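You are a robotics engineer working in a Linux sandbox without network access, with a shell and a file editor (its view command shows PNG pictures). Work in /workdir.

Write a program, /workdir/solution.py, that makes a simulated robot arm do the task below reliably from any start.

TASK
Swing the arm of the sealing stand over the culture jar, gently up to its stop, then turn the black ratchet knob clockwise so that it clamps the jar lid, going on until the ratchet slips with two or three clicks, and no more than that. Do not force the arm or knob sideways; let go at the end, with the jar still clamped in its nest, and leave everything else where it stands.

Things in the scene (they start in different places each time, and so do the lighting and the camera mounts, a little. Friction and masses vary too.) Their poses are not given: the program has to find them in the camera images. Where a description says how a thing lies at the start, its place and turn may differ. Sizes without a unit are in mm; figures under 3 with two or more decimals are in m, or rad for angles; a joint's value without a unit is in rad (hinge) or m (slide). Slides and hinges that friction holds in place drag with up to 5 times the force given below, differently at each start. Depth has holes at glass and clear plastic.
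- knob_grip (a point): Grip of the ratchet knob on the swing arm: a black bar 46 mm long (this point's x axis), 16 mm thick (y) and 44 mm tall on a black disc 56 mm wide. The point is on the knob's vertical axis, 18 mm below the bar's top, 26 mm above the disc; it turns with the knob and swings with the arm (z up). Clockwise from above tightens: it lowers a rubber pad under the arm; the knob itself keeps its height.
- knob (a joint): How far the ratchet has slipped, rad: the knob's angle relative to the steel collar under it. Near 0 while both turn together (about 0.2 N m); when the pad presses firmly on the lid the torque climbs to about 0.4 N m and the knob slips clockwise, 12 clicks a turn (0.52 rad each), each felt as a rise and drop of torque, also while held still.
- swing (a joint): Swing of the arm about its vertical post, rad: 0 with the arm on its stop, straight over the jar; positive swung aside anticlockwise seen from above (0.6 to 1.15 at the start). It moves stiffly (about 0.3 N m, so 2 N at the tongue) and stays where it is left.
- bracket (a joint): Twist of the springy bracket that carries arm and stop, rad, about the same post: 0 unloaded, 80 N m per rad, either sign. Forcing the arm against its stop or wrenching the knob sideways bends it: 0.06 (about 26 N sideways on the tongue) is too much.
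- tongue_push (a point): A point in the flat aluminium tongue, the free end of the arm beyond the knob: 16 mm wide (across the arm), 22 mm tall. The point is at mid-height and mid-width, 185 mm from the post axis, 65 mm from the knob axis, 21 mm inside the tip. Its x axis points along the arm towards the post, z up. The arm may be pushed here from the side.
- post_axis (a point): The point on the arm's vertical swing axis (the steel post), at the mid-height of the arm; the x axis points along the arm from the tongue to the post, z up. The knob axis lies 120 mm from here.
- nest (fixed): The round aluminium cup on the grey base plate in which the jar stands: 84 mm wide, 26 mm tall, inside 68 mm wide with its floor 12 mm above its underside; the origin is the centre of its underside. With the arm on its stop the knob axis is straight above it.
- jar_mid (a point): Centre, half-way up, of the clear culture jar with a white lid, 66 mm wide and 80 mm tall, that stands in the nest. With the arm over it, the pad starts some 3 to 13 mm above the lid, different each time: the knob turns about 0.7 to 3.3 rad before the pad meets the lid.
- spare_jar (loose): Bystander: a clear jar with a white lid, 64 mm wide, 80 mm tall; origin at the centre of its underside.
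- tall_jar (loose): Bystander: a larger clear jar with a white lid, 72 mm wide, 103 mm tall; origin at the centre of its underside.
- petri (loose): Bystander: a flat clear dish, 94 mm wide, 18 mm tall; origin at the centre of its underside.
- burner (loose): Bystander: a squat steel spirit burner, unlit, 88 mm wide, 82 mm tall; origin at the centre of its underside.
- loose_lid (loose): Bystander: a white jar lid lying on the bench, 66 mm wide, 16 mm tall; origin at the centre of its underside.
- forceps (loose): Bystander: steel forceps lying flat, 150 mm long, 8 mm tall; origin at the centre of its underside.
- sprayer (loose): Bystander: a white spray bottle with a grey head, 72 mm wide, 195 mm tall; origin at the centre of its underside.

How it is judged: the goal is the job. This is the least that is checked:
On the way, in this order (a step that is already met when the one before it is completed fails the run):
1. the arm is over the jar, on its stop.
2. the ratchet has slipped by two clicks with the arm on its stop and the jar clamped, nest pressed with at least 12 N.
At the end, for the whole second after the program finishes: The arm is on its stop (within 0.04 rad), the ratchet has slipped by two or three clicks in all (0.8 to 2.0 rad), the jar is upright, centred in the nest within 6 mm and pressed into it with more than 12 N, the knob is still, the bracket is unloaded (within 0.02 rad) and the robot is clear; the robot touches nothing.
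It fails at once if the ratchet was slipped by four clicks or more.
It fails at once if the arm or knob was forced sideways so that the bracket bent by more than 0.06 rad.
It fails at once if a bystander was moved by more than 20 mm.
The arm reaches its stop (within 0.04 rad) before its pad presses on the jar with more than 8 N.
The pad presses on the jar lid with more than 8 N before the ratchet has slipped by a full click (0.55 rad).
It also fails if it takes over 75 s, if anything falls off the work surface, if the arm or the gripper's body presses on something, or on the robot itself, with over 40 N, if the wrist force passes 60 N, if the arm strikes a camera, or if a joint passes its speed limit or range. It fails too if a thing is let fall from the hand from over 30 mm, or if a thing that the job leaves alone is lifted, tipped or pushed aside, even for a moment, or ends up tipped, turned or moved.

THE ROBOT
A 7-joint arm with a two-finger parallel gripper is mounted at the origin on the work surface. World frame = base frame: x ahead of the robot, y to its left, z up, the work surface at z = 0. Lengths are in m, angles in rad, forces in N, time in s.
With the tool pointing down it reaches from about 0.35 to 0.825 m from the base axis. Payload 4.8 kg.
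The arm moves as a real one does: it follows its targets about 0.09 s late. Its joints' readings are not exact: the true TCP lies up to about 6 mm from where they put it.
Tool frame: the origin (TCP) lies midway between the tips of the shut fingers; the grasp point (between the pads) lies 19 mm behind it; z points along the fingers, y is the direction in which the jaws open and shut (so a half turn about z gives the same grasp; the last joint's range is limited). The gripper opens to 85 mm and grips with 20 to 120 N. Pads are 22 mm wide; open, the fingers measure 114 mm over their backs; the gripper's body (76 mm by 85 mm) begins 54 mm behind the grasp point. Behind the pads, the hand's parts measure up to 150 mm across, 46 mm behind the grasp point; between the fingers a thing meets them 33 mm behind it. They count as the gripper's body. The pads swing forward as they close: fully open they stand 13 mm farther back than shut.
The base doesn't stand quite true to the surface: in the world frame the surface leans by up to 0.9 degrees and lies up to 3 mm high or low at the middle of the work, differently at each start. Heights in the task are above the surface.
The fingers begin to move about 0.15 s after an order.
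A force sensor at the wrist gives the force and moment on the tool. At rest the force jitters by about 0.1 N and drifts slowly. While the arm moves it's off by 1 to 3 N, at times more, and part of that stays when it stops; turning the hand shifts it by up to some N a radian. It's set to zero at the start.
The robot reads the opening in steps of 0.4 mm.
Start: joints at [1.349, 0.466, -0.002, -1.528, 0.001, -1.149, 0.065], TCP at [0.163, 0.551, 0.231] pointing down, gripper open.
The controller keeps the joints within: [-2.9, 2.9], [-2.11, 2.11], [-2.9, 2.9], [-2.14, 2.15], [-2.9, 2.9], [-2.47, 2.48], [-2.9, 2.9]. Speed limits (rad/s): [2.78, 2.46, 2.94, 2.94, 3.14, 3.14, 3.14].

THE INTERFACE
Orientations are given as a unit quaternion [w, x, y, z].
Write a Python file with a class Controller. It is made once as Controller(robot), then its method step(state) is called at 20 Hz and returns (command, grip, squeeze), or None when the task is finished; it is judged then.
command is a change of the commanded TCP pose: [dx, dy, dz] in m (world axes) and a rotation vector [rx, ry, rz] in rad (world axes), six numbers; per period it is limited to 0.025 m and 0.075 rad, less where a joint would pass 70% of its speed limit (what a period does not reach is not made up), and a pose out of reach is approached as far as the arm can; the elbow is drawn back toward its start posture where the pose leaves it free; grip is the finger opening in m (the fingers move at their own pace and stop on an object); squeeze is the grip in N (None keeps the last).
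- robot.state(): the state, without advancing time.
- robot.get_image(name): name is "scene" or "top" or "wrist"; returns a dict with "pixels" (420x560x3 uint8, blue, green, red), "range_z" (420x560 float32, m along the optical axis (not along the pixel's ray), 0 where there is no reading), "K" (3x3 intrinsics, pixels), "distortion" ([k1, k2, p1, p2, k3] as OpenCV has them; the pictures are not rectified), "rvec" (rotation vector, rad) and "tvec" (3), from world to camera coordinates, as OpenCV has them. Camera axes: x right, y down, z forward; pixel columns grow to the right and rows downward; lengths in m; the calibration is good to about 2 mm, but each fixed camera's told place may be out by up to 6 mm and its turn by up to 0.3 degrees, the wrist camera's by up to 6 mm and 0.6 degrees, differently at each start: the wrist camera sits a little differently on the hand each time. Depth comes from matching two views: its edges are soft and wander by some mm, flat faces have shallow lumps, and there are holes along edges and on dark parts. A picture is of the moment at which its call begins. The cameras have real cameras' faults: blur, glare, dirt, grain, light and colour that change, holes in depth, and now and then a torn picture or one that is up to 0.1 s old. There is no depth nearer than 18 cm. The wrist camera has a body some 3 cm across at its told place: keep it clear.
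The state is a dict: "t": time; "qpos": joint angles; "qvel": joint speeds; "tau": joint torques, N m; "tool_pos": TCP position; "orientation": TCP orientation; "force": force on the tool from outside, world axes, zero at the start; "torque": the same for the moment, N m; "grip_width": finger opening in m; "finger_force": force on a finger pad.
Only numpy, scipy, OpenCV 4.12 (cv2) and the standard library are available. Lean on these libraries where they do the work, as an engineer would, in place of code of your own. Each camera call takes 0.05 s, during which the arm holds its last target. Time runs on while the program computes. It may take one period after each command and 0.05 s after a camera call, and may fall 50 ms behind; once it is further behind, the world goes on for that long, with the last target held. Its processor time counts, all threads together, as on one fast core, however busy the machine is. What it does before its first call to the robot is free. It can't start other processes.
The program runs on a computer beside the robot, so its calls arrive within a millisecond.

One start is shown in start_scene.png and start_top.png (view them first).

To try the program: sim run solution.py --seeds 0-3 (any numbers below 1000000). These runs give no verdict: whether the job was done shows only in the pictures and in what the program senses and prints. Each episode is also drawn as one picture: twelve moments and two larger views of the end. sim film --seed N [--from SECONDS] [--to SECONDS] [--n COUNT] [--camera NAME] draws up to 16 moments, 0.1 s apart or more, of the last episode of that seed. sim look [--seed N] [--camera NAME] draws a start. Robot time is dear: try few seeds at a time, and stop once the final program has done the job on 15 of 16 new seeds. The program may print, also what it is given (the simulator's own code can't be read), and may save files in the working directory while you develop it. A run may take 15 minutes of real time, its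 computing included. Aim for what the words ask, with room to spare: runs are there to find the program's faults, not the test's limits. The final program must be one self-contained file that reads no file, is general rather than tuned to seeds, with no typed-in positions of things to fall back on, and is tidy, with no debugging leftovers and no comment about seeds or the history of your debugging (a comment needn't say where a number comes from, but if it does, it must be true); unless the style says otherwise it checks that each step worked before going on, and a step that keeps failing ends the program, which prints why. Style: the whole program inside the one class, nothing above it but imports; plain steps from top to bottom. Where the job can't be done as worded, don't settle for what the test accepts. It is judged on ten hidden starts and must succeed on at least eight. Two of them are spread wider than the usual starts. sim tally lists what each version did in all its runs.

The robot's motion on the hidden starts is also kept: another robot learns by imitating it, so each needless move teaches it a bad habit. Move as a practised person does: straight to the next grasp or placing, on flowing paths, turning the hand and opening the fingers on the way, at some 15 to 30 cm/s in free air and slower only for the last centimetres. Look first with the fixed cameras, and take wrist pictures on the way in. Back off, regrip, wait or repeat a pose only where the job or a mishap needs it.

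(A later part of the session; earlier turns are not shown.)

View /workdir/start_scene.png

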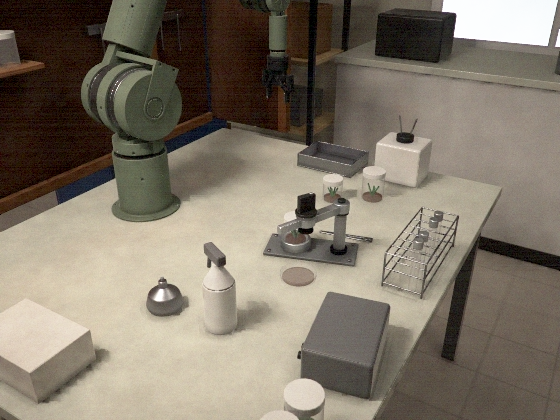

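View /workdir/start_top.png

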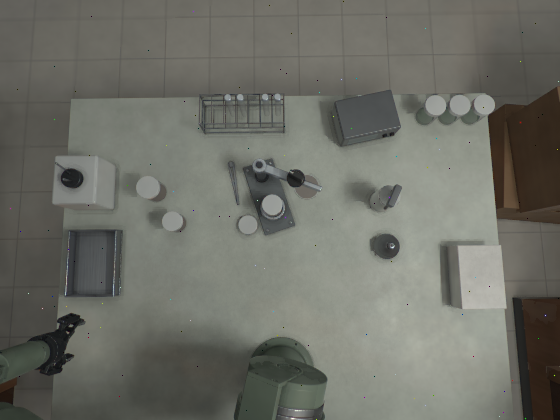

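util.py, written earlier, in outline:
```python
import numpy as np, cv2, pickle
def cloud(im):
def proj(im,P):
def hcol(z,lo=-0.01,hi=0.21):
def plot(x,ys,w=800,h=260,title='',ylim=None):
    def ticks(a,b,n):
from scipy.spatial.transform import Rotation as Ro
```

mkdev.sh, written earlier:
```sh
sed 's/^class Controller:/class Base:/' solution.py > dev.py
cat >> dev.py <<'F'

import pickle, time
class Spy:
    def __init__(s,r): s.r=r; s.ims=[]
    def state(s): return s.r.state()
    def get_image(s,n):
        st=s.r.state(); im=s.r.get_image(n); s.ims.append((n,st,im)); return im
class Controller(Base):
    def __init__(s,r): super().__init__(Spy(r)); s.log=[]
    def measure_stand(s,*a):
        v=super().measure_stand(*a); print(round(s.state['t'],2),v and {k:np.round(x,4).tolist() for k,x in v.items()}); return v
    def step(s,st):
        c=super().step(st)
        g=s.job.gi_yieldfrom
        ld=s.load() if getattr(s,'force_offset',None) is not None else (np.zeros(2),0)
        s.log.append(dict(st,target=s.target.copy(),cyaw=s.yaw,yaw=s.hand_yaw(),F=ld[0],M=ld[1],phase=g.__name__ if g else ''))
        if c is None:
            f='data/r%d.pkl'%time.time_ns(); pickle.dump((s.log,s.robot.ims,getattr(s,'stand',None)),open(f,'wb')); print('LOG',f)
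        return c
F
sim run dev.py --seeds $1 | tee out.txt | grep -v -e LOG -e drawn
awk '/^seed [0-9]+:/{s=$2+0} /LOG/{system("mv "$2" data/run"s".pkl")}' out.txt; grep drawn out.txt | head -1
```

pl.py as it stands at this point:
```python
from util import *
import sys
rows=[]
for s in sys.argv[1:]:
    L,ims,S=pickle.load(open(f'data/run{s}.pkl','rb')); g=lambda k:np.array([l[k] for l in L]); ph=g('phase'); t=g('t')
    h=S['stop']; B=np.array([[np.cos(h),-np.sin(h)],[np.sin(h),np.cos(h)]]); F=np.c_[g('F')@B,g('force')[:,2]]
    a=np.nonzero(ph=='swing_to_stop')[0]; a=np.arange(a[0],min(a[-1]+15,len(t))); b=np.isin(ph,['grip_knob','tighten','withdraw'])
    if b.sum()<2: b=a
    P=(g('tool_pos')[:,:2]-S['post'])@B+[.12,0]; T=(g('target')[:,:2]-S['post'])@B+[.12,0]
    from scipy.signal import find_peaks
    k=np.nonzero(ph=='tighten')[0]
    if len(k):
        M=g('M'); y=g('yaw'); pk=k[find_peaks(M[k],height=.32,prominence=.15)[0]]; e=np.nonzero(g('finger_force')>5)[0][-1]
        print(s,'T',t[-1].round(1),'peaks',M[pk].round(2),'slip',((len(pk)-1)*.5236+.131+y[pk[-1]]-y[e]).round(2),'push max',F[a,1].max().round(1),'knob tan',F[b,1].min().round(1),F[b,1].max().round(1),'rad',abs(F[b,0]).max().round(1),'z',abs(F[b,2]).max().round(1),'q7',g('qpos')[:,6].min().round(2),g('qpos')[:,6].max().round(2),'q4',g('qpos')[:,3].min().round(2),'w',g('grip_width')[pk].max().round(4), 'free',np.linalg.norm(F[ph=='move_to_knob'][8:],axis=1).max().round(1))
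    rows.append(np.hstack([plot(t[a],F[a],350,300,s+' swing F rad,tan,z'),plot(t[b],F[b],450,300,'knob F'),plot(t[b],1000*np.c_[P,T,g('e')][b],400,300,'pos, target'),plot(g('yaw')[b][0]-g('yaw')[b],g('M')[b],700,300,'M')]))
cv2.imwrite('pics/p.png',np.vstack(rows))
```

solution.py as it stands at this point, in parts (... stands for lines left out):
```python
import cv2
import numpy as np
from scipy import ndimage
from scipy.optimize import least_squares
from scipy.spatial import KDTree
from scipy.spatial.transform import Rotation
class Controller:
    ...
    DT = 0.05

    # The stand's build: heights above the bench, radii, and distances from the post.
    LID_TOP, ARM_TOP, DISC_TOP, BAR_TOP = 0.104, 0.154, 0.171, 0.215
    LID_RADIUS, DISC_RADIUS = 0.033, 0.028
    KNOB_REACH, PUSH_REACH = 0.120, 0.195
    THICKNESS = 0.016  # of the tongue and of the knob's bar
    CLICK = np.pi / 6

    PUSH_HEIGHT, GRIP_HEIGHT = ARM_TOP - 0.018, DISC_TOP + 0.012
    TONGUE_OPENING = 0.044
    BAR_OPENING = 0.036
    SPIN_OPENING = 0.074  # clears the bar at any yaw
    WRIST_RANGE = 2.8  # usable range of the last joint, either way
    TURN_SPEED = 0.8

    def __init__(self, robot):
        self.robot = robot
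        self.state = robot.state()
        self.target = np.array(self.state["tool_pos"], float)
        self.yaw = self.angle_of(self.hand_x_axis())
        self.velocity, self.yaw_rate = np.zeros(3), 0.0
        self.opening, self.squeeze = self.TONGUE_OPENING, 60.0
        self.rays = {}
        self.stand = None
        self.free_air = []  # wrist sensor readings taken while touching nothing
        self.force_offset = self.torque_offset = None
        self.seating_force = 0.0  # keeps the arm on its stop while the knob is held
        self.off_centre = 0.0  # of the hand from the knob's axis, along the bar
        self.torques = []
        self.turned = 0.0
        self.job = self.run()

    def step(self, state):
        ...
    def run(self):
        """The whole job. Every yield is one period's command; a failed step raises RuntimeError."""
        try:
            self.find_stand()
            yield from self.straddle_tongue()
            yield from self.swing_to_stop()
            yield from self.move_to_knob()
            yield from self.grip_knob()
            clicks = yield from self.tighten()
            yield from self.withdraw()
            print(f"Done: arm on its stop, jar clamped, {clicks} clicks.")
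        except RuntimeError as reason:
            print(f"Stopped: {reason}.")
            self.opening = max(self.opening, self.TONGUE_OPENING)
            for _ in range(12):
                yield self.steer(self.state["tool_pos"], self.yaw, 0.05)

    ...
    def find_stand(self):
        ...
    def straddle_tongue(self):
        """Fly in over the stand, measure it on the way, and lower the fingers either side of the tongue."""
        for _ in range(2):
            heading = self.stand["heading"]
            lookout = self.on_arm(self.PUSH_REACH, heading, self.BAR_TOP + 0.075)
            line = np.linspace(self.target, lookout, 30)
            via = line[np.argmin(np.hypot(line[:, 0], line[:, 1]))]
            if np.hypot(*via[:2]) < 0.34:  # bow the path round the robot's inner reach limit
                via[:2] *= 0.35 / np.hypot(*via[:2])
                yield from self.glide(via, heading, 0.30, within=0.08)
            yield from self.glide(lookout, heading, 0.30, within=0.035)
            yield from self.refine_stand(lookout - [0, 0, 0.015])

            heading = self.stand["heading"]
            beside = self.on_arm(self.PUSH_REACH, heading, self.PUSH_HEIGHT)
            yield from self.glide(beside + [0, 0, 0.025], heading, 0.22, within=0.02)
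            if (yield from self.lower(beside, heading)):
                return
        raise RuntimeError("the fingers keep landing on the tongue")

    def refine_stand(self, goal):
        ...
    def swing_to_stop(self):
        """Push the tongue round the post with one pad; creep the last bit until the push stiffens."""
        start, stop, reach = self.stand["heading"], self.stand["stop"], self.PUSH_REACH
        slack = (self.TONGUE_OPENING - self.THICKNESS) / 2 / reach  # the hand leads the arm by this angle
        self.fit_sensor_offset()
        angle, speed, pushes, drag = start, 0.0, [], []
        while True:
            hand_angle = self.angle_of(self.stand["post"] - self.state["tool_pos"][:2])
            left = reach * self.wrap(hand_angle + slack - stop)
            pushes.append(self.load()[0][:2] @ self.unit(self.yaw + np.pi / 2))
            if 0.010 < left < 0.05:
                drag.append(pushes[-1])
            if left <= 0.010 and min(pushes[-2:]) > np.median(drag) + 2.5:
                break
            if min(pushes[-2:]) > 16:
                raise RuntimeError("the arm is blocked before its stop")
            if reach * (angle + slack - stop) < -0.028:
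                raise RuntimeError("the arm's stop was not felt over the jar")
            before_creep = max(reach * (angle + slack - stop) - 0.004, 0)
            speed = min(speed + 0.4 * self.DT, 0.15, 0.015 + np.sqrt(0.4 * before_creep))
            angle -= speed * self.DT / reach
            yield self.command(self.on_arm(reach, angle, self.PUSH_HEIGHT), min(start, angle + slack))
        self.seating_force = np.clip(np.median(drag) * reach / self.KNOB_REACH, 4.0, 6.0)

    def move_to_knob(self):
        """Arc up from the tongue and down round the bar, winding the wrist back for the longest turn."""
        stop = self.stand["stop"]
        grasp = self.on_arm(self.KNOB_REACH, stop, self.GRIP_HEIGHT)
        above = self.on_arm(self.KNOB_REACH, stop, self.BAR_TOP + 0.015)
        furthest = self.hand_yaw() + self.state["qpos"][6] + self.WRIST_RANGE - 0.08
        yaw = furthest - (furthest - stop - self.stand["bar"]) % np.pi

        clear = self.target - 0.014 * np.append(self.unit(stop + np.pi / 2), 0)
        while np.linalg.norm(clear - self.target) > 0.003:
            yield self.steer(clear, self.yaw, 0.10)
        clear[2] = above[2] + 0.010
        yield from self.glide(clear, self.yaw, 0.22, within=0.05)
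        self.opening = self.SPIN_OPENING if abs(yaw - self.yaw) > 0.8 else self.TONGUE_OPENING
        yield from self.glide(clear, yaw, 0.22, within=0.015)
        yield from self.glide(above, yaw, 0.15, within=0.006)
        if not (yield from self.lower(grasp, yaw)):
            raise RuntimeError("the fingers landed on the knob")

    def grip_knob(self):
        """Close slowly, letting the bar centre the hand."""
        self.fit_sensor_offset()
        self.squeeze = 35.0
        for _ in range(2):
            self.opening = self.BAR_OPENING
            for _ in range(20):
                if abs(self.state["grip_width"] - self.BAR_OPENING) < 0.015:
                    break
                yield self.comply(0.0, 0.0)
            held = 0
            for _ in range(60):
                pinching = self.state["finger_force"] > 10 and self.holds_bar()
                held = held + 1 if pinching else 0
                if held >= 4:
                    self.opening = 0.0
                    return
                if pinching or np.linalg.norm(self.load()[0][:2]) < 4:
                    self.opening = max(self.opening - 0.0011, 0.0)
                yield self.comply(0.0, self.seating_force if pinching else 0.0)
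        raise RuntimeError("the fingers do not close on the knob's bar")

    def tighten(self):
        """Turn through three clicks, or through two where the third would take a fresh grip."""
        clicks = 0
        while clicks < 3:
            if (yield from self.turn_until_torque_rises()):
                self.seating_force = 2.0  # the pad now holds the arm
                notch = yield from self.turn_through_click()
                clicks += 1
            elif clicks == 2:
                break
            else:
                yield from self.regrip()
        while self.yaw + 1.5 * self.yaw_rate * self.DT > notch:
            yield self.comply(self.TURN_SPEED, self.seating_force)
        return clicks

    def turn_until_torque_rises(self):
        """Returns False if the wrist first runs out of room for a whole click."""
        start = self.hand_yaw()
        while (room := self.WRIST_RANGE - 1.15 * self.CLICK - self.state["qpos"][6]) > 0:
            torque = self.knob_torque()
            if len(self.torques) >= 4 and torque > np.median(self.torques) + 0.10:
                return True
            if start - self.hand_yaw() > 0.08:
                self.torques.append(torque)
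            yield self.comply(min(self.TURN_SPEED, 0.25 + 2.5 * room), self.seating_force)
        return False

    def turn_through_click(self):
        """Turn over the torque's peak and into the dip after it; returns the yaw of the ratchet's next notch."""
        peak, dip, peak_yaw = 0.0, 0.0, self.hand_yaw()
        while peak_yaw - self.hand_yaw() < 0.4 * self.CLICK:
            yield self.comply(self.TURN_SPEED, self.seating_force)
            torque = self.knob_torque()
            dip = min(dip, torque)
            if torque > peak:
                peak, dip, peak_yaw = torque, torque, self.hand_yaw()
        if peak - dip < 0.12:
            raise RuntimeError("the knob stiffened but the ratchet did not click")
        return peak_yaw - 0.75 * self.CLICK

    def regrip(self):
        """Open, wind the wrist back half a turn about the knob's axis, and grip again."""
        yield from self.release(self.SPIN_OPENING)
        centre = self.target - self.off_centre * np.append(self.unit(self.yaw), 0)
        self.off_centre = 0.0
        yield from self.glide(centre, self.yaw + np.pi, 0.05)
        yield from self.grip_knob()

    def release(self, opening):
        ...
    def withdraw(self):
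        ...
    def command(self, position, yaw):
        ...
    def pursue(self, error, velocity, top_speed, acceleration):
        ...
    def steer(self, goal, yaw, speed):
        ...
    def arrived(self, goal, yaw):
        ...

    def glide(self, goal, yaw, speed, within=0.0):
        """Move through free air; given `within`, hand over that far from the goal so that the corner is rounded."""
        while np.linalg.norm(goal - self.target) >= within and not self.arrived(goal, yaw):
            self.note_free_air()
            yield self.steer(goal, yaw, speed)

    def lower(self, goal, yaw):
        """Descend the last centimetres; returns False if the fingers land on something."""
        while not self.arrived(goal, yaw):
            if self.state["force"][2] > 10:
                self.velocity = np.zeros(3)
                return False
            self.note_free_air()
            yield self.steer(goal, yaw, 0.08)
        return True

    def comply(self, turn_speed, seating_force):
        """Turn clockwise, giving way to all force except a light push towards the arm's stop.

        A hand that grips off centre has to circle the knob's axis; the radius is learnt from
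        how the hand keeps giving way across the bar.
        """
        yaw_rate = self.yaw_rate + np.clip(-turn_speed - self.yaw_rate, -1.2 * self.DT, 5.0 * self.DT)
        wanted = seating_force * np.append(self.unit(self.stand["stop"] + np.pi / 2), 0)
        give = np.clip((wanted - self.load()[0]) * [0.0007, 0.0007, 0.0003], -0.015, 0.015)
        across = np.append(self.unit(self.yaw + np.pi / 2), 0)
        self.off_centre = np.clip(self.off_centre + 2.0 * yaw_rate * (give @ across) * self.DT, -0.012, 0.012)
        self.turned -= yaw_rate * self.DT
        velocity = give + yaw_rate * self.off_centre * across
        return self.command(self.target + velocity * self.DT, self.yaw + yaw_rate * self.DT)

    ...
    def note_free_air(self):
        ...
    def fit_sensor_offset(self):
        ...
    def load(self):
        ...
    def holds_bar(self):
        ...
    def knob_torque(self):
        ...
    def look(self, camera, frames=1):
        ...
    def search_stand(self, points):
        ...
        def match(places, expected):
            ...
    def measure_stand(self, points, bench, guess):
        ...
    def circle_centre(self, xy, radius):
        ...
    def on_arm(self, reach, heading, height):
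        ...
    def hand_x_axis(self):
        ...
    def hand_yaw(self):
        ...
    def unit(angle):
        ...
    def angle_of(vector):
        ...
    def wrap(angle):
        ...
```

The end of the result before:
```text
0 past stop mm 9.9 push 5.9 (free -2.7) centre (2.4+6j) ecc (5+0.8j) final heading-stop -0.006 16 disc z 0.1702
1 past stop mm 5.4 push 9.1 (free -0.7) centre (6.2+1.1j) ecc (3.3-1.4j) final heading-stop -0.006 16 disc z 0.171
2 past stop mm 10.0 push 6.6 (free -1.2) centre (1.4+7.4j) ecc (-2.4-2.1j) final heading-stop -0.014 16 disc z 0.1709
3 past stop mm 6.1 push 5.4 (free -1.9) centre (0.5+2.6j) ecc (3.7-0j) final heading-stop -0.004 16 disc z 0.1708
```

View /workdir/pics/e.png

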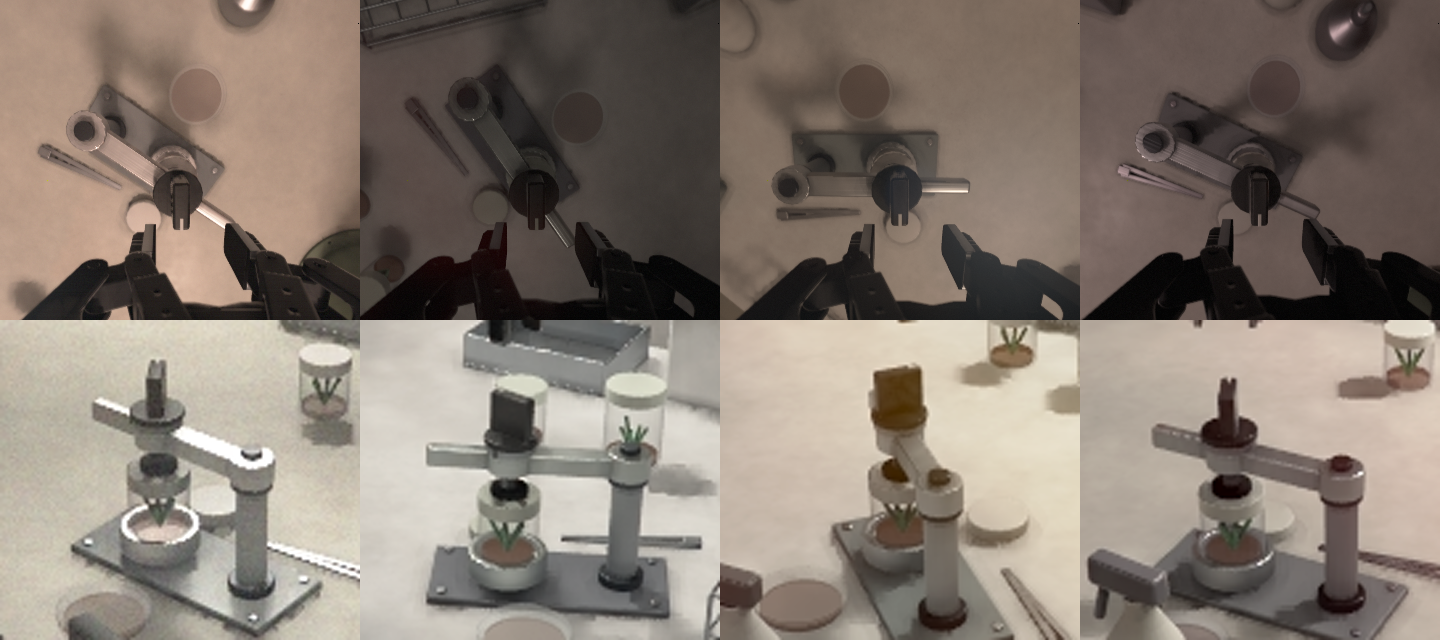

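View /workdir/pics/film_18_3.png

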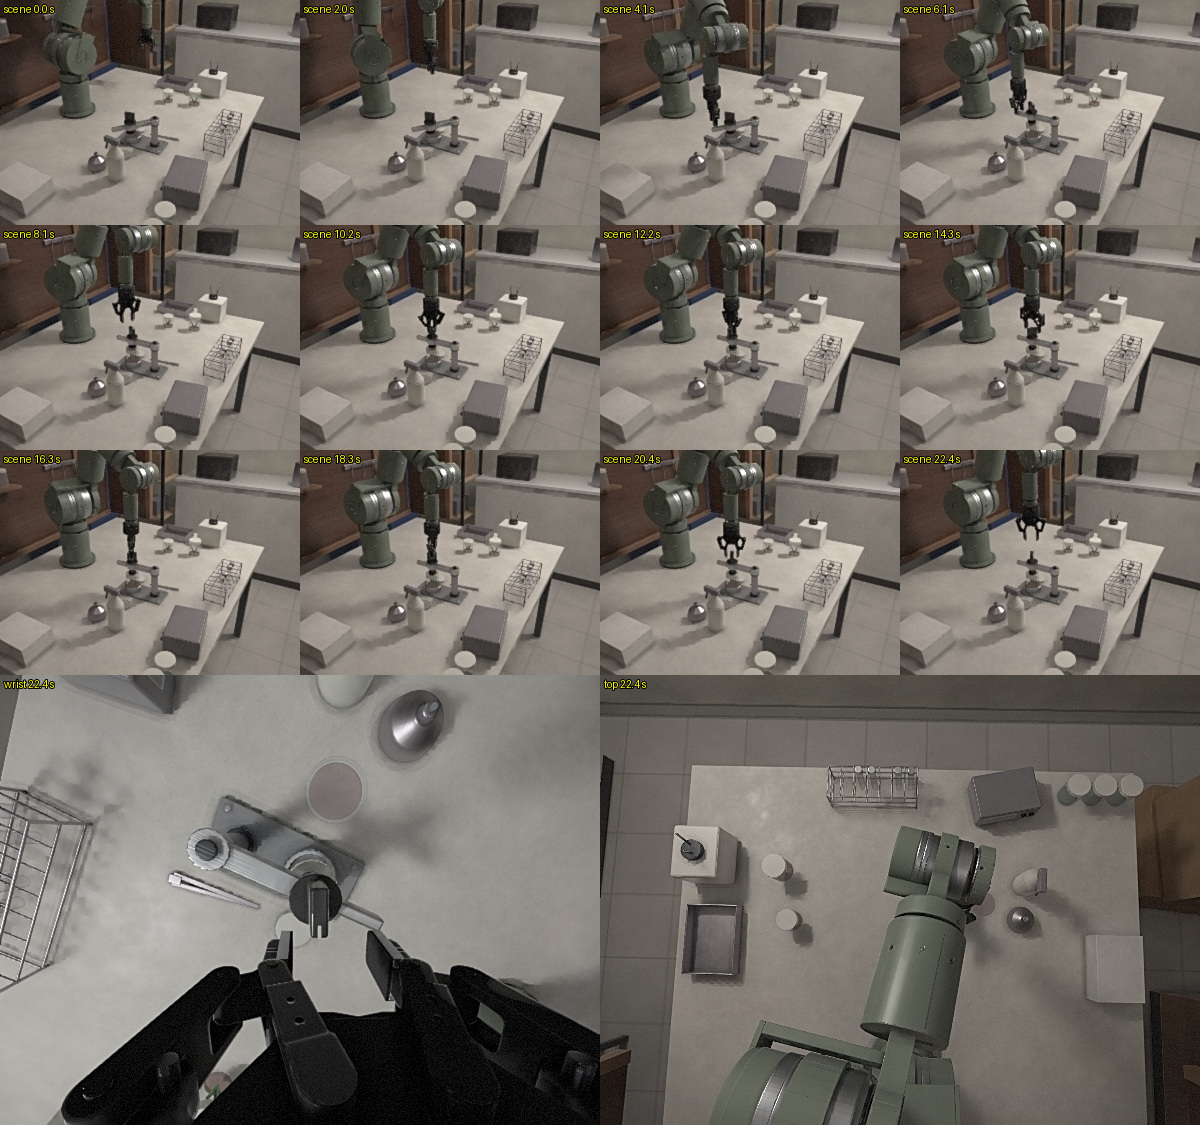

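```bash
cd /workdir; python3 - <<'E'
s=open('solution.py').read()
def rep(a,b):
    global s
    assert s.count(a)==1,a
    s=s.replace(a,b)
rep("    CLICK = np.pi / 6\n","    CLICK = np.pi / 6\n    BRACKET_STIFFNESS = 80.0\n")
rep("WRIST_RANGE = 2.8 ","WRIST_RANGE = 2.83 ")
rep("    TURN_SPEED = 0.8\n","    TURN_SPEED = 0.8\n")
rep("        self.seating_force = 0.0  # keeps the arm on its stop while the knob is held\n",
    "        self.drag = 0.0  # torque it takes to swing the arm\n        self.seating_force = 3.0  # keeps the arm on its stop while the knob turns\n        self.last_force = np.zeros(3)\n")
rep("""            yield from self.grip_knob()
            clicks""","""            yield from self.grip_knob()
            yield from self.confirm_stop()
            clicks""")
rep("np.median(drag) + 2.5","np.median(drag) + 3.0")
rep("        self.seating_force = np.clip(np.median(drag) * reach / self.KNOB_REACH, 4.0, 6.0)\n",
"""        self.drag = np.median(pushes) * reach
        # Where the stop was felt, less the bracket's give, places the stand better than the cameras do.
        error = -left - pushes[-1] * reach ** 2 / self.BRACKET_STIFFNESS
        self.stand["post"] = self.stand["post"] + error * self.unit(stop + np.pi / 2)
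""")
rep('furthest = self.hand_yaw() + self.state["qpos"][6] + self.WRIST_RANGE - 0.08','furthest = self.angle_of(grasp) + self.wrist_zero + self.WRIST_RANGE')
rep("        self.velocity, self.yaw_rate = np.zeros(3), 0.0\n",
"""        # The yaw at the middle of the last joint's range, relative to the hand's bearing from the base.
        self.wrist_zero = self.wrap(self.yaw + self.state["qpos"][6] - self.angle_of(self.target))
        self.velocity, self.yaw_rate = np.zeros(3), 0.0
""")
rep("self.lower(beside, heading)","self.lower(beside, heading, self.TONGUE_OPENING)")
rep("self.lower(grasp, yaw)","self.lower(grasp, yaw, self.BAR_OPENING)")
rep("""        yield from self.glide(centre, self.yaw + np.pi, 0.05)
""","""        if not (yield from self.lower(centre, self.yaw + np.pi, self.BAR_OPENING)):
            raise RuntimeError("the fingers caught on the knob")
""")
rep('''    def lower(self, goal, yaw):
        """Descend the last centimetres; returns False if the fingers land on something."""
        while not self.arrived(goal, yaw):
''','''    def lower(self, goal, yaw, opening):
        """Cover the last centimetres, narrowing the fingers once in line; returns False if they land on something."""
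        while not self.arrived(goal, yaw):
            if abs(yaw - self.yaw) < 0.25:
                self.opening = opening
''')
s=s.replace("lower(","arrive(").replace("and arrive the","and lower the")
rep("BAR_OPENING = 0.036","BAR_OPENING = 0.036")
a=s.index("    def grip_knob"); b=s.index("    def tighten")
s=s[:a]+'''    def grip_knob(self):
        """Close slowly, letting the bar centre the hand."""
        self.fit_sensor_offset()
        self.squeeze = 30.0
        self.opening = self.THICKNESS + 0.012
        for _ in range(80):
            if self.state["finger_force"] > 10 and self.holds_bar():
                self.opening = 0.0
                return
            if np.linalg.norm(self.load()[0][:2]) < 4:
                self.opening = max(self.opening - 0.0011, 0.0)
            yield self.comply(0.0, 0.0)
        raise RuntimeError("the fingers do not close on the knob's bar")

    def confirm_stop(self):
        """Gripping may have drawn the arm off its stop: lean that way until more than the arm's drag is felt."""
        enough = min(self.drag / self.KNOB_REACH + 2.0, 15.0)
        for _ in range(80):
            if self.load()[0][:2] @ self.unit(self.stand["stop"] + np.pi / 2) > enough:
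                return
            yield self.comply(0.0, enough + 5.0)
        raise RuntimeError("the arm does not rest on its stop")

'''+s[b:]
rep("self.seating_force = 2.0  # the pad","self.seating_force = 1.0  # the pad")
rep('''        while (room := self.WRIST_RANGE - 1.15 * self.CLICK - self.state["qpos"][6]) > 0:
''','''        while True:
''')
rep('''                return True
            if start -''','''                return True
            if self.state["qpos"][6] > self.WRIST_RANGE - 1.15 * self.CLICK:
                return False
            if start -''')
rep('''min(self.TURN_SPEED, 0.25 + 2.5 * room), self.seating_force)
        return False
''','''self.TURN_SPEED, self.seating_force)
''')
rep("self.yaw + 1.5 * self.yaw_rate * self.DT > notch","self.yaw + self.yaw_rate * self.DT > notch")
rep("5.0 * self.DT)","8.0 * self.DT)")
rep('''        give = np.clip((wanted - self.load()[0]) * [0.0007, 0.0007, 0.0003], -0.015, 0.015)
''','''        force = self.load()[0]
        coming = 2 * force - self.last_force  # looking a period ahead offsets the robot's lag
        self.last_force = force
        give = np.clip((wanted - coming) * [0.0007, 0.0007, 0.00015], -0.015, 0.015)
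''')
rep("2.0 * yaw_rate * (give","1.5 * yaw_rate * (give")
open('solution.py','w').write(s)
s=open('pl.py').read().replace("'grip_knob',","'grip_knob','confirm_stop',"); open('pl.py','w').write(s)
E
bash mkdev.sh 0-3 | grep -v post && python3 pl.py 0 1 2 3; python3 an.py 0 1 2 3
```

View /workdir/pics/p.png

```text
seed 0: ran (22.5 s, 0.05 s of it while the program computed)
  peaks (forces smoothed over 0.04 s; joint_speed as a share of its limit): {'wrist_N': 30.27, 'joint_speed': 0.44}
  printed:
    Done: arm on its stop, jar clamped, 3 clicks.
seed 1: ran (17.0 s, 0.05 s of it while the program computed)
  peaks (forces smoothed over 0.04 s; joint_speed as a share of its limit): {'wrist_N': 16.51, 'joint_speed': 0.43}
  printed:
    Done: arm on its stop, jar clamped, 3 clicks.
seed 2: ran (18.4 s)
  peaks (forces smoothed over 0.04 s; joint_speed as a share of its limit): {'wrist_N': 18.47, 'joint_speed': 0.5}
  printed:
    Done: arm on its stop, jar clamped, 3 clicks.
seed 3: ran (18.05 s, 0.05 s of it while the program computed)
  peaks (forces smoothed over 0.04 s; joint_speed as a share of its limit): {'wrist_N': 31.07, 'joint_speed': 0.43}
  printed:
    Done: arm on its stop, jar clamped, 3 clicks.
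4 run
seed 0 drawn, picture: /workdir/pics/film_22_0.png
0 T 21.1 peaks [0.43 0.42 0.42] slip 1.58 push max 7.3 knob tan -4.5 7.3 rad 15.8 z 28.8 q7 -1.51 2.33 q4 -2.06 w 0.0154 free 4.2
1 T 15.6 peaks [0.43 0.41 0.42] slip 1.58 push max 10.9 knob tan -4.6 9.5 rad 14.1 z 8.4 q7 -2.46 0.28 q4 -1.8 w 0.0158 free 5.4
2 T 17.0 peaks [0.41 0.4  0.4 ] slip 1.58 push max 7.9 knob tan -4.6 7.4 rad 8.4 z 18.9 q7 -1.72 2.14 q4 -1.95 w 0.0158 free 3.1
3 T 16.6 peaks [0.41 0.42 0.41] slip 1.58 push max 8.0 knob tan -2.2 5.7 rad 14.0 z 32.5 q7 -2.71 0.85 q4 -1.97 w 0.0154 free 4.6
0 past stop mm 3.3 push 6.3 (free -2.6) centre (2.6-0.5j) ecc (1.9+0.3j) final heading-stop -0.001 14 disc z 0.1703
1 past stop mm 4.1 push 8.3 (free -1.2) centre (6.6-0.7j) ecc (4.4-1.8j) final heading-stop -0.002 17 disc z 0.171
2 past stop mm 3.5 push 7.3 (free -1.2) centre (1.6+0.2j) ecc (1.8+1.7j) final heading-stop -0.005 16 disc z 0.1708
3 past stop mm 2.9 push 6.1 (free -1.8) centre (1.5-1.6j) ecc (1.4+0j) final heading-stop -0.014 17 disc z 0.1708
```

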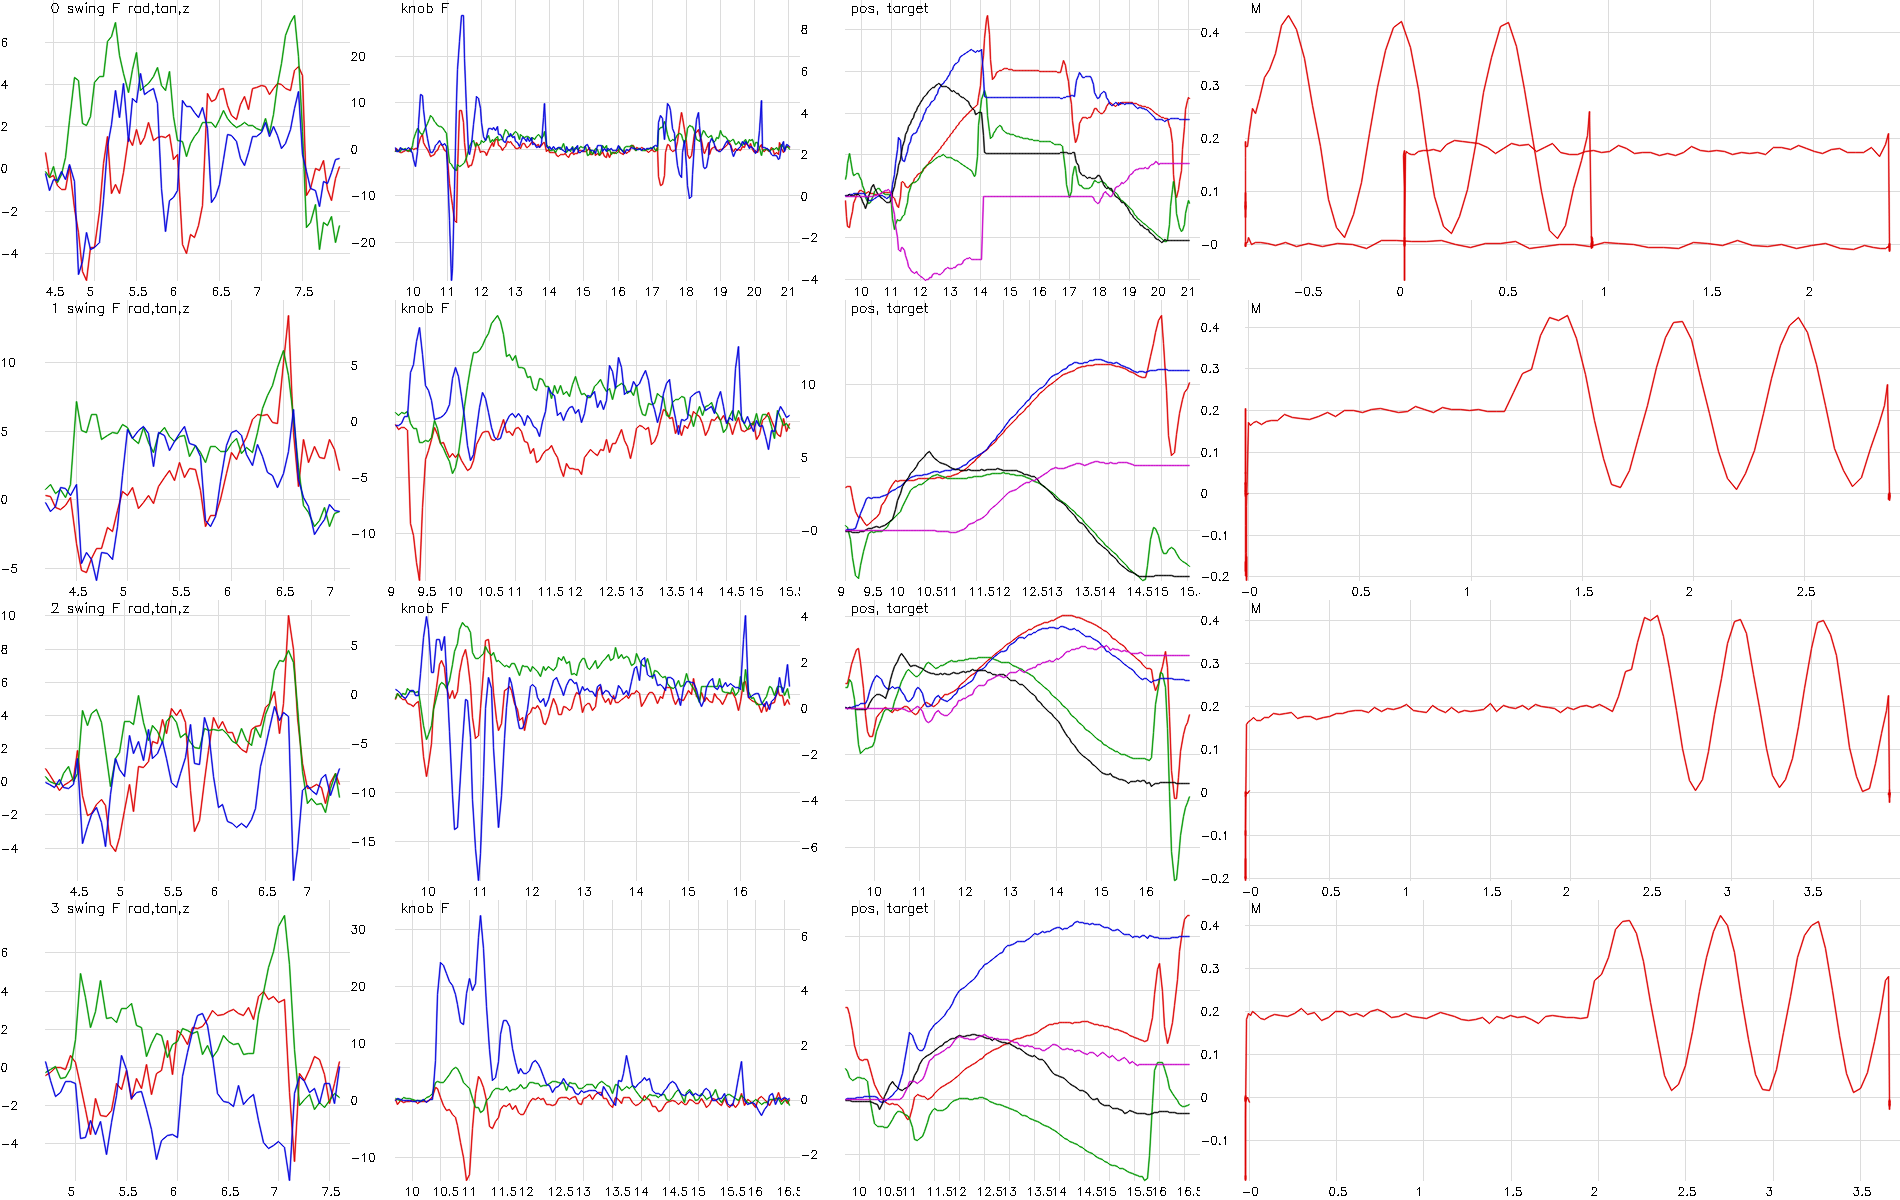

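```bash
cd /workdir; cat > v7.py <<'E'
from util import *
np.set_printoptions(precision=1,suppress=True,linewidth=220)
for s,a,b in ((0,10.2,12.1),(3,10.2,11.7),(2,10.2,11.7)):
    L,ims,S=pickle.load(open(f'data/run{s}.pkl','rb')); print(s)
    for p,l in zip(L,L[1:]):
        if a<l['t']<b: print('%.2f'%l['t'],l['phase'][:4],'F',np.r_[l['F'],l['force'][2]],'z %.2f %.2f'%(l['tool_pos'][2]*1e3,l['target'][2]*1e3),'dq',(l['qpos']-p['qpos'])*2e4,'q3 %.2f'%l['qpos'][2],'tau',l['tau'][[1,3,5]],'%.0f'%l['finger_force'])
E
python3 v7.py
```

```text
0
10.25 conf F [ 3.6  2.6 11.4] z 189.67 189.01 dq [-57.9 -24.5  68.1 -13.6 -38.4  -0.3  31.2] q3 -0.41 tau [-88.7  -1.7   6.8] 30
10.30 conf F [1.8 3.3 8.6] z 189.71 189.05 dq [-49.1 -28.6  66.8 -18.3 -40.7   0.7  40.6] q3 -0.41 tau [-88.6  -1.6   6.9] 30
10.35 conf F [1.2 4.5 4.9] z 189.77 189.06 dq [-38.9 -32.2  65.6 -22.2 -42.9   9.4  49.1] q3 -0.40 tau [-85.9  -0.7   5.9] 29
10.40 conf F [0.8 5.5 2.3] z 189.82 189.06 dq [-35.2 -32.8  64.8 -24.4 -43.3  11.9  48.4] q3 -0.40 tau [-83.1   0.9   5.7] 29
10.45 tigh F [-0.1  6.6  0.1] z 189.85 189.05 dq [-37.  -30.2  63.3 -22.5 -41.4   9.6  46.2] q3 -0.40 tau [-82.2   1.4   5.3] 29
10.50 tigh F [-0.4  7.5 -0.7] z 189.87 189.03 dq [-39.9 -27.1  62.8 -19.  -38.8   7.1  43.3] q3 -0.39 tau [-81.4   1.8   5.2] 29
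10.55 tigh F [-0.4  7.  -0.7] z 189.87 189.03 dq [-42.3 -22.4  57.3 -15.6 -32.8   3.8  58.6] q3 -0.39 tau [-80.1   2.2   5.3] 29
10.60 tigh F [-0.3  6.   0.1] z 189.86 189.04 dq [-41.6 -17.   48.3 -10.8 -22.3   0.9  92.6] q3 -0.39 tau [-79.6   2.2   5.4] 30
10.65 tigh F [0.2 5.8 0.7] z 189.85 189.05 dq [-34.  -11.7  35.2  -6.5 -14.2   0.  155.2] q3 -0.39 tau [-79.6   2.1   5.5] 30
10.70 tigh F [0.4 5.2 1.3] z 189.84 189.06 dq [-23.2  -6.   20.7  -3.5  -8.9  -0.1 207.9] q3 -0.39 tau [-80.    2.2   5.6] 30
10.75 tigh F [1.4 4.8 1.8] z 189.83 189.08 dq [-10.7  -1.7   7.3  -0.8  -1.9  -0.3 263.2] q3 -0.38 tau [-80.1   2.3   5.5] 30
10.80 tigh F [1.8 4.7 1.4] z 189.84 189.08 dq [ -0.9  -0.2  -0.3  -0.   -0.1  -0.1 318. ] q3 -0.38 tau [-76.8   3.1   5.5] 30
10.85 tigh F [1.4 4.4 0.8] z 189.84 189.09 dq [ -0.2  -0.1  -0.1  -0.2  -0.2   0.  373.3] q3 -0.38 tau [-72.1   4.3   5.3] 30
10.90 tigh F [0.4 4.1 1.1] z 189.84 189.10 dq [  0.3   0.1   0.4   0.5   0.2   0.2 427.4] q3 -0.38 tau [-65.    6.2   5.1] 30
10.95 tigh F [-0.1  3.4  0.6] z 189.83 189.10 dq [ -0.1   0.3  -1.   -0.3   0.3   0.1 482.2] q3 -0.39 tau [-55.3   9.1   4.9] 30
11.00 tigh F [-2.   1.2 -4.7] z 189.94 189.02 dq [  3.    0.1 -21.5   0.1   0.9   0.6 536.8] q3 -0.39 tau [-43.4  12.9   4.5] 29
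11.05 tigh F [ -7.7  -1.7 -15.3] z 190.14 188.83 dq [ 22.5   0.9 -47.6  -0.5   1.6   2.  592.8] q3 -0.39 tau [-28.5  17.6   4.1] 29
11.10 tigh F [-11.   -1.8 -28.1] z 190.37 188.52 dq [ 45.3   2.5 -63.9  -0.6   6.9   8.4 650.7] q3 -0.39 tau [-12.6  24.1   2.6] 30
11.15 tigh F [-12.6  -2.  -25.6] z 190.30 188.35 dq [ 61.7  16.2 -73.7   1.4  53.4  16.3 707. ] q3 -0.40 tau [-4.7 32.4  1.7] 30
11.20 tigh F [-15.7  -2.1  -8.7] z 189.93 188.41 dq [ 68.5  34.6 -82.3   3.5  61.6  13.8 738.6] q3 -0.40 tau [-4.7 41.1  0.4] 32
11.25 tigh F [-16.3  -2.2  10.5] z 189.57 188.63 dq [ 69.8  47.7 -88.5  16.8  49.2   7.7 753. ] q3 -0.40 tau [-7.2 42.3 -0.3] 35
11.30 tigh F [-5.2 -2.6 17.1] z 189.52 188.81 dq [ 68.   55.8 -89.5  45.6  50.6  -4.6 761.6] q3 -0.41 tau [-11.2  39.9  -1.7] 36
11.35 tigh F [ 7.7 -4.8 23.1] z 189.48 189.03 dq [ 66.6  57.7 -87.2  50.6  57.1  -5.3 767.5] q3 -0.41 tau [-20.6  39.8  -3.2] 37
11.40 tigh F [ 7.7 -4.6 28.8] z 189.37 189.29 dq [ 71.5  51.3 -87.9  36.3  50.8 -19.1 772.5] q3 -0.42 tau [-31.9  39.   -2.2] 37
11.45 tigh F [ 5.2 -4.  28.8] z 189.35 189.50 dq [ 82.6  36.1 -91.8  20.1  42.4  -4.6 778.2] q3 -0.42 tau [-32.7  38.4  -3.4] 38
11.50 tigh F [ 1.  -3.  19.5] z 189.49 189.58 dq [ 89.5  21.6 -92.5  11.9  42.3   1.7 778.9] q3 -0.43 tau [-23.8  40.5  -4.5] 36
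11.55 tigh F [-2.6 -1.4  8.4] z 189.72 189.56 dq [ 86.   15.1 -87.2  11.7  47.2   1.6 777. ] q3 -0.43 tau [-14.6  43.1  -5.6] 35
11.60 tigh F [-3.9  0.2 -0.4] z 189.89 189.49 dq [ 76.9  19.1 -79.5  15.3  49.3   0.6 773.7] q3 -0.43 tau [-9.1 45.6 -6.5] 33
11.65 tigh F [-3.4  1.  -1.1] z 189.92 189.48 dq [ 66.   28.9 -73.7  21.   49.1  -0.7 769.9] q3 -0.44 tau [-9.2 47.2 -7.4] 33
11.70 tigh F [-3.3  1.9  1.1] z 189.87 189.50 dq [ 57.7  39.1 -71.3  28.2  47.9 -16.2 766.7] q3 -0.44 tau [-13.8  46.8  -6.4] 33
11.75 tigh F [-1.8  2.1  5.3] z 189.80 189.57 dq [ 52.9  45.4 -71.9  34.6  47.5 -16.4 765.9] q3 -0.45 tau [-19.2  45.3  -6. ] 34
11.80 tigh F [0.2 0.5 8.9] z 189.75 189.67 dq [ 51.5  46.2 -72.1  36.2  47.2 -21.5 765.9] q3 -0.45 tau [-23.3  44.2  -5.3] 35
11.85 tigh F [ 1.5  0.9 11.3] z 189.72 189.77 dq [ 51.9  43.6 -72.   34.1  46.4 -18.9 767.4] q3 -0.45 tau [-26.2  43.4  -5. ] 35
11.90 tigh F [ 0.7  0.8 10.9] z 189.72 189.85 dq [ 54.4  38.2 -71.1  29.1  44.9 -15.5 771.4] q3 -0.46 tau [-26.9  43.3  -4.9] 35
11.95 tigh F [-0.6  1.2  8.8] z 189.76 189.90 dq [ 56.8  32.4 -69.9  24.4  42.5 -10.9 771.6] q3 -0.46 tau [-25.   44.1  -5.1] 35
12.00 tigh F [-0.3  1.9  5.7] z 189.81 189.92 dq [ 55.1  28.9 -67.4  21.3  42.7  -9.  771.6] q3 -0.46 tau [-21.7  45.3  -5.4] 34
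12.05 tigh F [-0.3  1.4  2.7] z 189.87 189.91 dq [ 52.   28.7 -64.2  22.8  43.3  -9.8 770.8] q3 -0.47 tau [-20.   46.   -5.5] 34
3
10.25 grip F [-0.3  0.4 -0.4] z 186.31 184.08 dq [  4.8   0.  -31.7  -0.3   0.2  -0.3  -7.1] q3 0.04 tau [-28.9   3.1   6. ] 0
10.30 grip F [-0.1  0.6  0.1] z 186.37 184.08 dq [ 16.    0.1 -32.    0.1  -0.3   0.2  -6. ] q3 0.04 tau [-22.    3.8   6.1] 0
10.35 grip F [0.6 1.2 0.2] z 186.39 184.08 dq [ 22.    1.7 -26.9   0.   -0.3  -0.4  -5.6] q3 0.04 tau [-18.8   4.8   6.2] 1
10.40 grip F [2.1 3.2 6.9] z 186.28 184.19 dq [ 23.2   7.4 -24.3   0.9  -0.5  -0.4  -1.1] q3 0.04 tau [-18.7   5.7   6.3] 8
10.45 conf F [ 1.7  3.4 18.5] z 186.12 184.41 dq [ 21.4   9.7 -21.2   1.9  -0.6   0.4   0.2] q3 0.04 tau [-22.2   6.4   6.2] 30
10.50 conf F [ 0.3  3.1 24.2] z 186.01 184.64 dq [ 15.9   7.2 -18.1   1.3  -0.1   0.7 -17. ] q3 0.04 tau [-24.3   6.9   5.9] 31
10.55 conf F [-1.2  3.1 23.6] z 186.01 184.81 dq [ 14.2   1.5 -14.3   0.3   0.    0.5  -3.4] q3 0.04 tau [-24.6   7.8   5.4] 31
10.60 conf F [-2.   3.6 22.2] z 186.03 184.97 dq [ 17.3  -0.  -12.3  -0.1  -0.3   0.2   0.2] q3 0.04 tau [-25.7   9.2   4.7] 31
10.65 conf F [-2.   4.3 20.8] z 186.05 185.11 dq [ 19.    0.2 -10.8  -0.1  -0.    0.2  -0. ] q3 0.04 tau [-25.6  10.8   4. ] 31
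10.70 tigh F [-2.8  5.1 20. ] z 186.08 185.26 dq [ 18.7  -0.  -11.8   0.   -0.2   0.3  -0.1] q3 0.04 tau [-25.5  12.4   3.5] 31
10.75 tigh F [-3.5  5.5 18.5] z 186.10 185.38 dq [ 18.    0.1 -11.8  -0.1   0.1   0.1   0.1] q3 0.04 tau [-23.8  14.7   2.8] 31
10.80 tigh F [-4.8  5.3 16.8] z 186.13 185.50 dq [ 16.8   0.2 -16.1  -0.    0.1   0.7   0. ] q3 0.03 tau [-19.2  18.4   2.2] 31
10.85 tigh F [-7.7  4.  13.7] z 186.17 185.57 dq [ 19.5   0.3 -22.5   0.3   0.6   1.   43.7] q3 0.03 tau [-12.7  23.2   1.5] 30
10.90 tigh F [-10.2   2.5  13.2] z 186.17 185.67 dq [ 28.1   3.3 -30.7   0.9   0.6   1.  120.7] q3 0.03 tau [-9.1 29.4  0.7] 29
10.95 tigh F [-14.2   1.6  18.7] z 186.05 185.85 dq [ 39.9  10.5 -41.3   2.3  -0.2   1.7 187.5] q3 0.03 tau [-6.5 36.7 -0.2] 31
11.00 tigh F [-13.2   1.2  21.3] z 186.01 186.03 dq [ 53.4  19.1 -54.6  17.9   0.1  -0.8 246.1] q3 0.03 tau [-4.4 37.6 -1.2] 32
11.05 tigh F [-4.9 -0.1 19.2] z 186.11 186.16 dq [ 65.2  28.2 -71.7  37.8   0.3  -3.  303.8] q3 0.02 tau [-5.9 38.3 -2.5] 32
11.10 tigh F [ 1.3 -1.2 20.5] z 186.13 186.32 dq [ 77.   36.  -89.6  42.4   4.1  -2.8 358.1] q3 0.02 tau [-13.4  39.5  -3.7] 33
11.15 tigh F [ 4.2 -0.9 28.5] z 185.98 186.60 dq [  90.6   38.1 -109.9   37.7   39.8   -1.1  410.4] q3 0.01 tau [-20.7  39.5  -4.5] 34
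11.20 tigh F [ 3.7 -2.  32.5] z 185.91 186.87 dq [ 105.4   33.2 -128.9   34.8   54.1    0.5  463.4] q3 0.01 tau [-21.9  39.1  -5.3] 35
11.25 tigh F [ 2.4 -1.6 26.6] z 186.02 187.03 dq [ 118.2   27.4 -143.9   35.1   56.9    0.8  517.4] q3 0.00 tau [-19.   39.6  -6.2] 34
11.30 tigh F [-0.1 -0.1 16.4] z 186.21 187.07 dq [ 128.7   24.9 -151.6   35.6   64.2    1.   575.1] q3 -0.01 tau [-14.9  41.4  -7.3] 33
11.35 tigh F [-4.7  0.2  8.9] z 186.37 187.08 dq [ 135.7   28.4 -157.    38.2   68.3   -8.5  631.3] q3 -0.02 tau [-11.5  43.3  -7.2] 31
11.40 tigh F [-5.1  1.2  3.4] z 186.46 187.07 dq [ 139.7   36.6 -162.1   44.8   69.7   -3.1  684.7] q3 -0.02 tau [-9.8 44.9 -7.9] 31
11.45 tigh F [-3.8  1.8  4. ] z 186.48 187.10 dq [ 141.3   47.1 -167.    54.3   69.5  -10.8  720.2] q3 -0.03 tau [-12.1  45.1  -7.8] 31
11.50 tigh F [-3.2  1.8  6.7] z 186.43 187.17 dq [ 140.3   55.9 -169.3   61.8   69.6  -16.2  732.3] q3 -0.04 tau [-18.1  43.7  -7.3] 31
11.55 tigh F [-1.8  1.7 11.5] z 186.37 187.30 dq [ 136.9   59.  -169.9   64.3   69.   -18.6  736.7] q3 -0.05 tau [-23.3  42.3  -6.9] 32
11.60 tigh F [-1.1  1.7 14. ] z 186.32 187.42 dq [ 134.5   57.5 -167.3   62.7   70.2  -18.3  738.6] q3 -0.06 tau [-26.2  41.4  -6.5] 33
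11.65 tigh F [-1.3  2.3 14.1] z 186.33 187.52 dq [ 132.5   52.6 -164.6   59.6   70.9  -16.5  739.8] q3 -0.07 tau [-26.9  41.1  -6.4] 34
2
10.25 grip F [ 3.5 -1.4  4.5] z 182.11 183.25 dq [ 40.6  12.9 -50.4  19.3  26.2  -0.5 -18. ] q3 0.05 tau [-35.3  45.4  -2.2] 8
10.30 conf F [ 2.8 -1.1  5.9] z 182.14 183.30 dq [ 40.9   7.9 -50.1  10.3  22.1   0.8 -18.6] q3 0.05 tau [-34.   45.8  -2.3] 30
10.35 conf F [ 1.  -0.   2.4] z 182.19 183.30 dq [ 40.5   5.2 -49.4   6.9  18.1   0.7 -18.4] q3 0.05 tau [-30.1  47.8  -2.6] 29
10.40 conf F [ 0.7  1.3 -3.7] z 182.31 183.22 dq [ 40.7   5.7 -47.1  12.   18.6  -0.1 -10.6] q3 0.05 tau [-26.3  51.8  -4.1] 29
10.45 conf F [  2.4   2.  -10.2] z 182.46 183.10 dq [ 41.4  11.4 -44.   23.8  22.8  -0.8  -5.1] q3 0.04 tau [-26.2  54.   -5.7] 29
10.50 conf F [  2.7   3.5 -13.8] z 182.53 182.97 dq [ 41.   19.4 -41.6  31.5  23.4 -17.5  -8.7] q3 0.04 tau [-30.5  54.8  -4.9] 29
10.55 conf F [  3.7   3.7 -13.6] z 182.52 182.87 dq [ 39.8  25.1 -41.   35.   16.5 -21.6  -8. ] q3 0.04 tau [-35.8  54.3  -4.7] 30
10.60 conf F [  6.1   3.5 -10. ] z 182.47 182.82 dq [ 38.   26.5 -40.8  34.3  18.2 -18.3  -9.1] q3 0.04 tau [-39.7  53.   -3.9] 30
10.65 tigh F [ 7.7  3.  -4.9] z 182.39 182.82 dq [ 37.5  23.7 -40.9  28.2  18.4 -10.1  -8.1] q3 0.03 tau [-42.3  51.7  -3.3] 31
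10.70 tigh F [ 8.1  2.1 -0.5] z 182.31 182.85 dq [ 37.6  18.  -40.8  19.7  17.   -3.9  -6.4] q3 0.03 tau [-43.1  50.7  -3.2] 31
10.75 tigh F [ 7.3  2.9 -0.5] z 182.31 182.84 dq [ 39.7  10.9 -45.3  12.5  19.    0.7  -0.2] q3 0.03 tau [-41.   50.5  -3. ] 32
10.80 tigh F [ 5.   4.1 -4.3] z 182.38 182.78 dq [ 43.9   5.6 -55.1   8.   23.3   1.    3.9] q3 0.03 tau [-36.4  51.4  -3. ] 31
10.85 tigh F [  1.1   4.8 -10.7] z 182.48 182.66 dq [ 50.5   5.  -65.6   8.6  29.7   1.6 107.5] q3 0.02 tau [-31.3  52.6  -3. ] 30
10.90 tigh F [ -0.9   5.7 -15.7] z 182.58 182.50 dq [ 56.8   9.9 -75.5  14.9  35.7   0.7 186.2] q3 0.02 tau [-28.1  55.   -3.3] 29
10.95 tigh F [ -0.7   5.5 -18.9] z 182.63 182.33 dq [ 63.   19.5 -86.6  26.   43.2  -0.4 240.1] q3 0.02 tau [-27.   55.7  -3.5] 29
11.00 tigh F [  1.6   3.8 -16.2] z 182.60 182.23 dq [ 70.2  29.1 -95.7  35.1  49.6  -0.9 282.6] q3 0.01 tau [-29.4  55.8  -3.6] 30
11.05 tigh F [ 4.6  1.5 -8.3] z 182.47 182.23 dq [  78.    37.3 -104.7   40.7   53.6   -1.3  340.9] q3 0.01 tau [-33.8  54.1  -3.6] 31
11.10 tigh F [ 7.4  0.  -1.4] z 182.35 182.27 dq [  88.4   39.  -114.9   42.3   56.6   -0.8  393.9] q3 0.00 tau [-37.7  52.2  -3.6] 32
11.15 tigh F [ 7.  -0.5  1.7] z 182.29 182.31 dq [  99.4   36.3 -125.2   40.3   59.7   -0.2  453.3] q3 -0.01 tau [-39.2  50.6  -3.7] 33
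11.20 tigh F [5.  0.9 0.6] z 182.32 182.30 dq [ 110.    31.8 -136.7   36.    61.2    0.5  510. ] q3 -0.01 tau [-37.1  50.6  -4. ] 32
11.25 tigh F [ 3.   3.1 -5.4] z 182.40 182.22 dq [ 116.8   29.3 -147.9   33.9   64.7    1.6  566.6] q3 -0.02 tau [-32.6  51.9  -4.3] 32
11.30 tigh F [  0.4   4.3 -10.2] z 182.50 182.10 dq [ 121.3   31.5 -156.7   36.5   69.9    0.6  619.7] q3 -0.03 tau [-28.6  53.2  -4.7] 31
11.35 tigh F [ -0.4   5.1 -13.5] z 182.54 181.98 dq [ 123.7   38.8 -164.    43.4   77.7    0.5  670.5] q3 -0.04 tau [-27.   53.9  -5.1] 30
11.40 tigh F [ -0.1   4.4 -10.3] z 182.53 181.93 dq [ 125.1   46.7 -168.1   51.4   83.4   -0.4  703.2] q3 -0.04 tau [-28.5  53.6  -5.5] 31
11.45 tigh F [ 2.2  1.8 -4.5] z 182.44 181.94 dq [ 124.8   53.6 -168.6   57.4   86.3   -1.2  716.2] q3 -0.05 tau [-32.2  52.4  -5.9] 32
11.50 tigh F [ 2.4  1.9 -1.3] z 182.36 181.95 dq [ 124.2   55.9 -166.1   60.2   84.6  -17.9  723.5] q3 -0.06 tau [-36.5  50.2  -4.7] 32
11.55 tigh F [2.5 1.5 1.8] z 182.32 181.99 dq [ 124.8   53.5 -164.3   58.4   80.3  -11.8  729. ] q3 -0.07 tau [-38.6  48.7  -4.6] 33
11.60 tigh F [2.5 2.1 1.1] z 182.32 181.99 dq [ 124.5   49.1 -161.7   53.2   80.9   -9.3  730.5] q3 -0.08 tau [-37.8  48.6  -4.7] 33
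11.65 tigh F [ 1.5  3.  -0.5] z 182.35 181.97 dq [ 122.4   45.3 -159.7   49.    79.6   -6.   731.2] q3 -0.09 tau [-36.2  48.9  -5. ] 32
```

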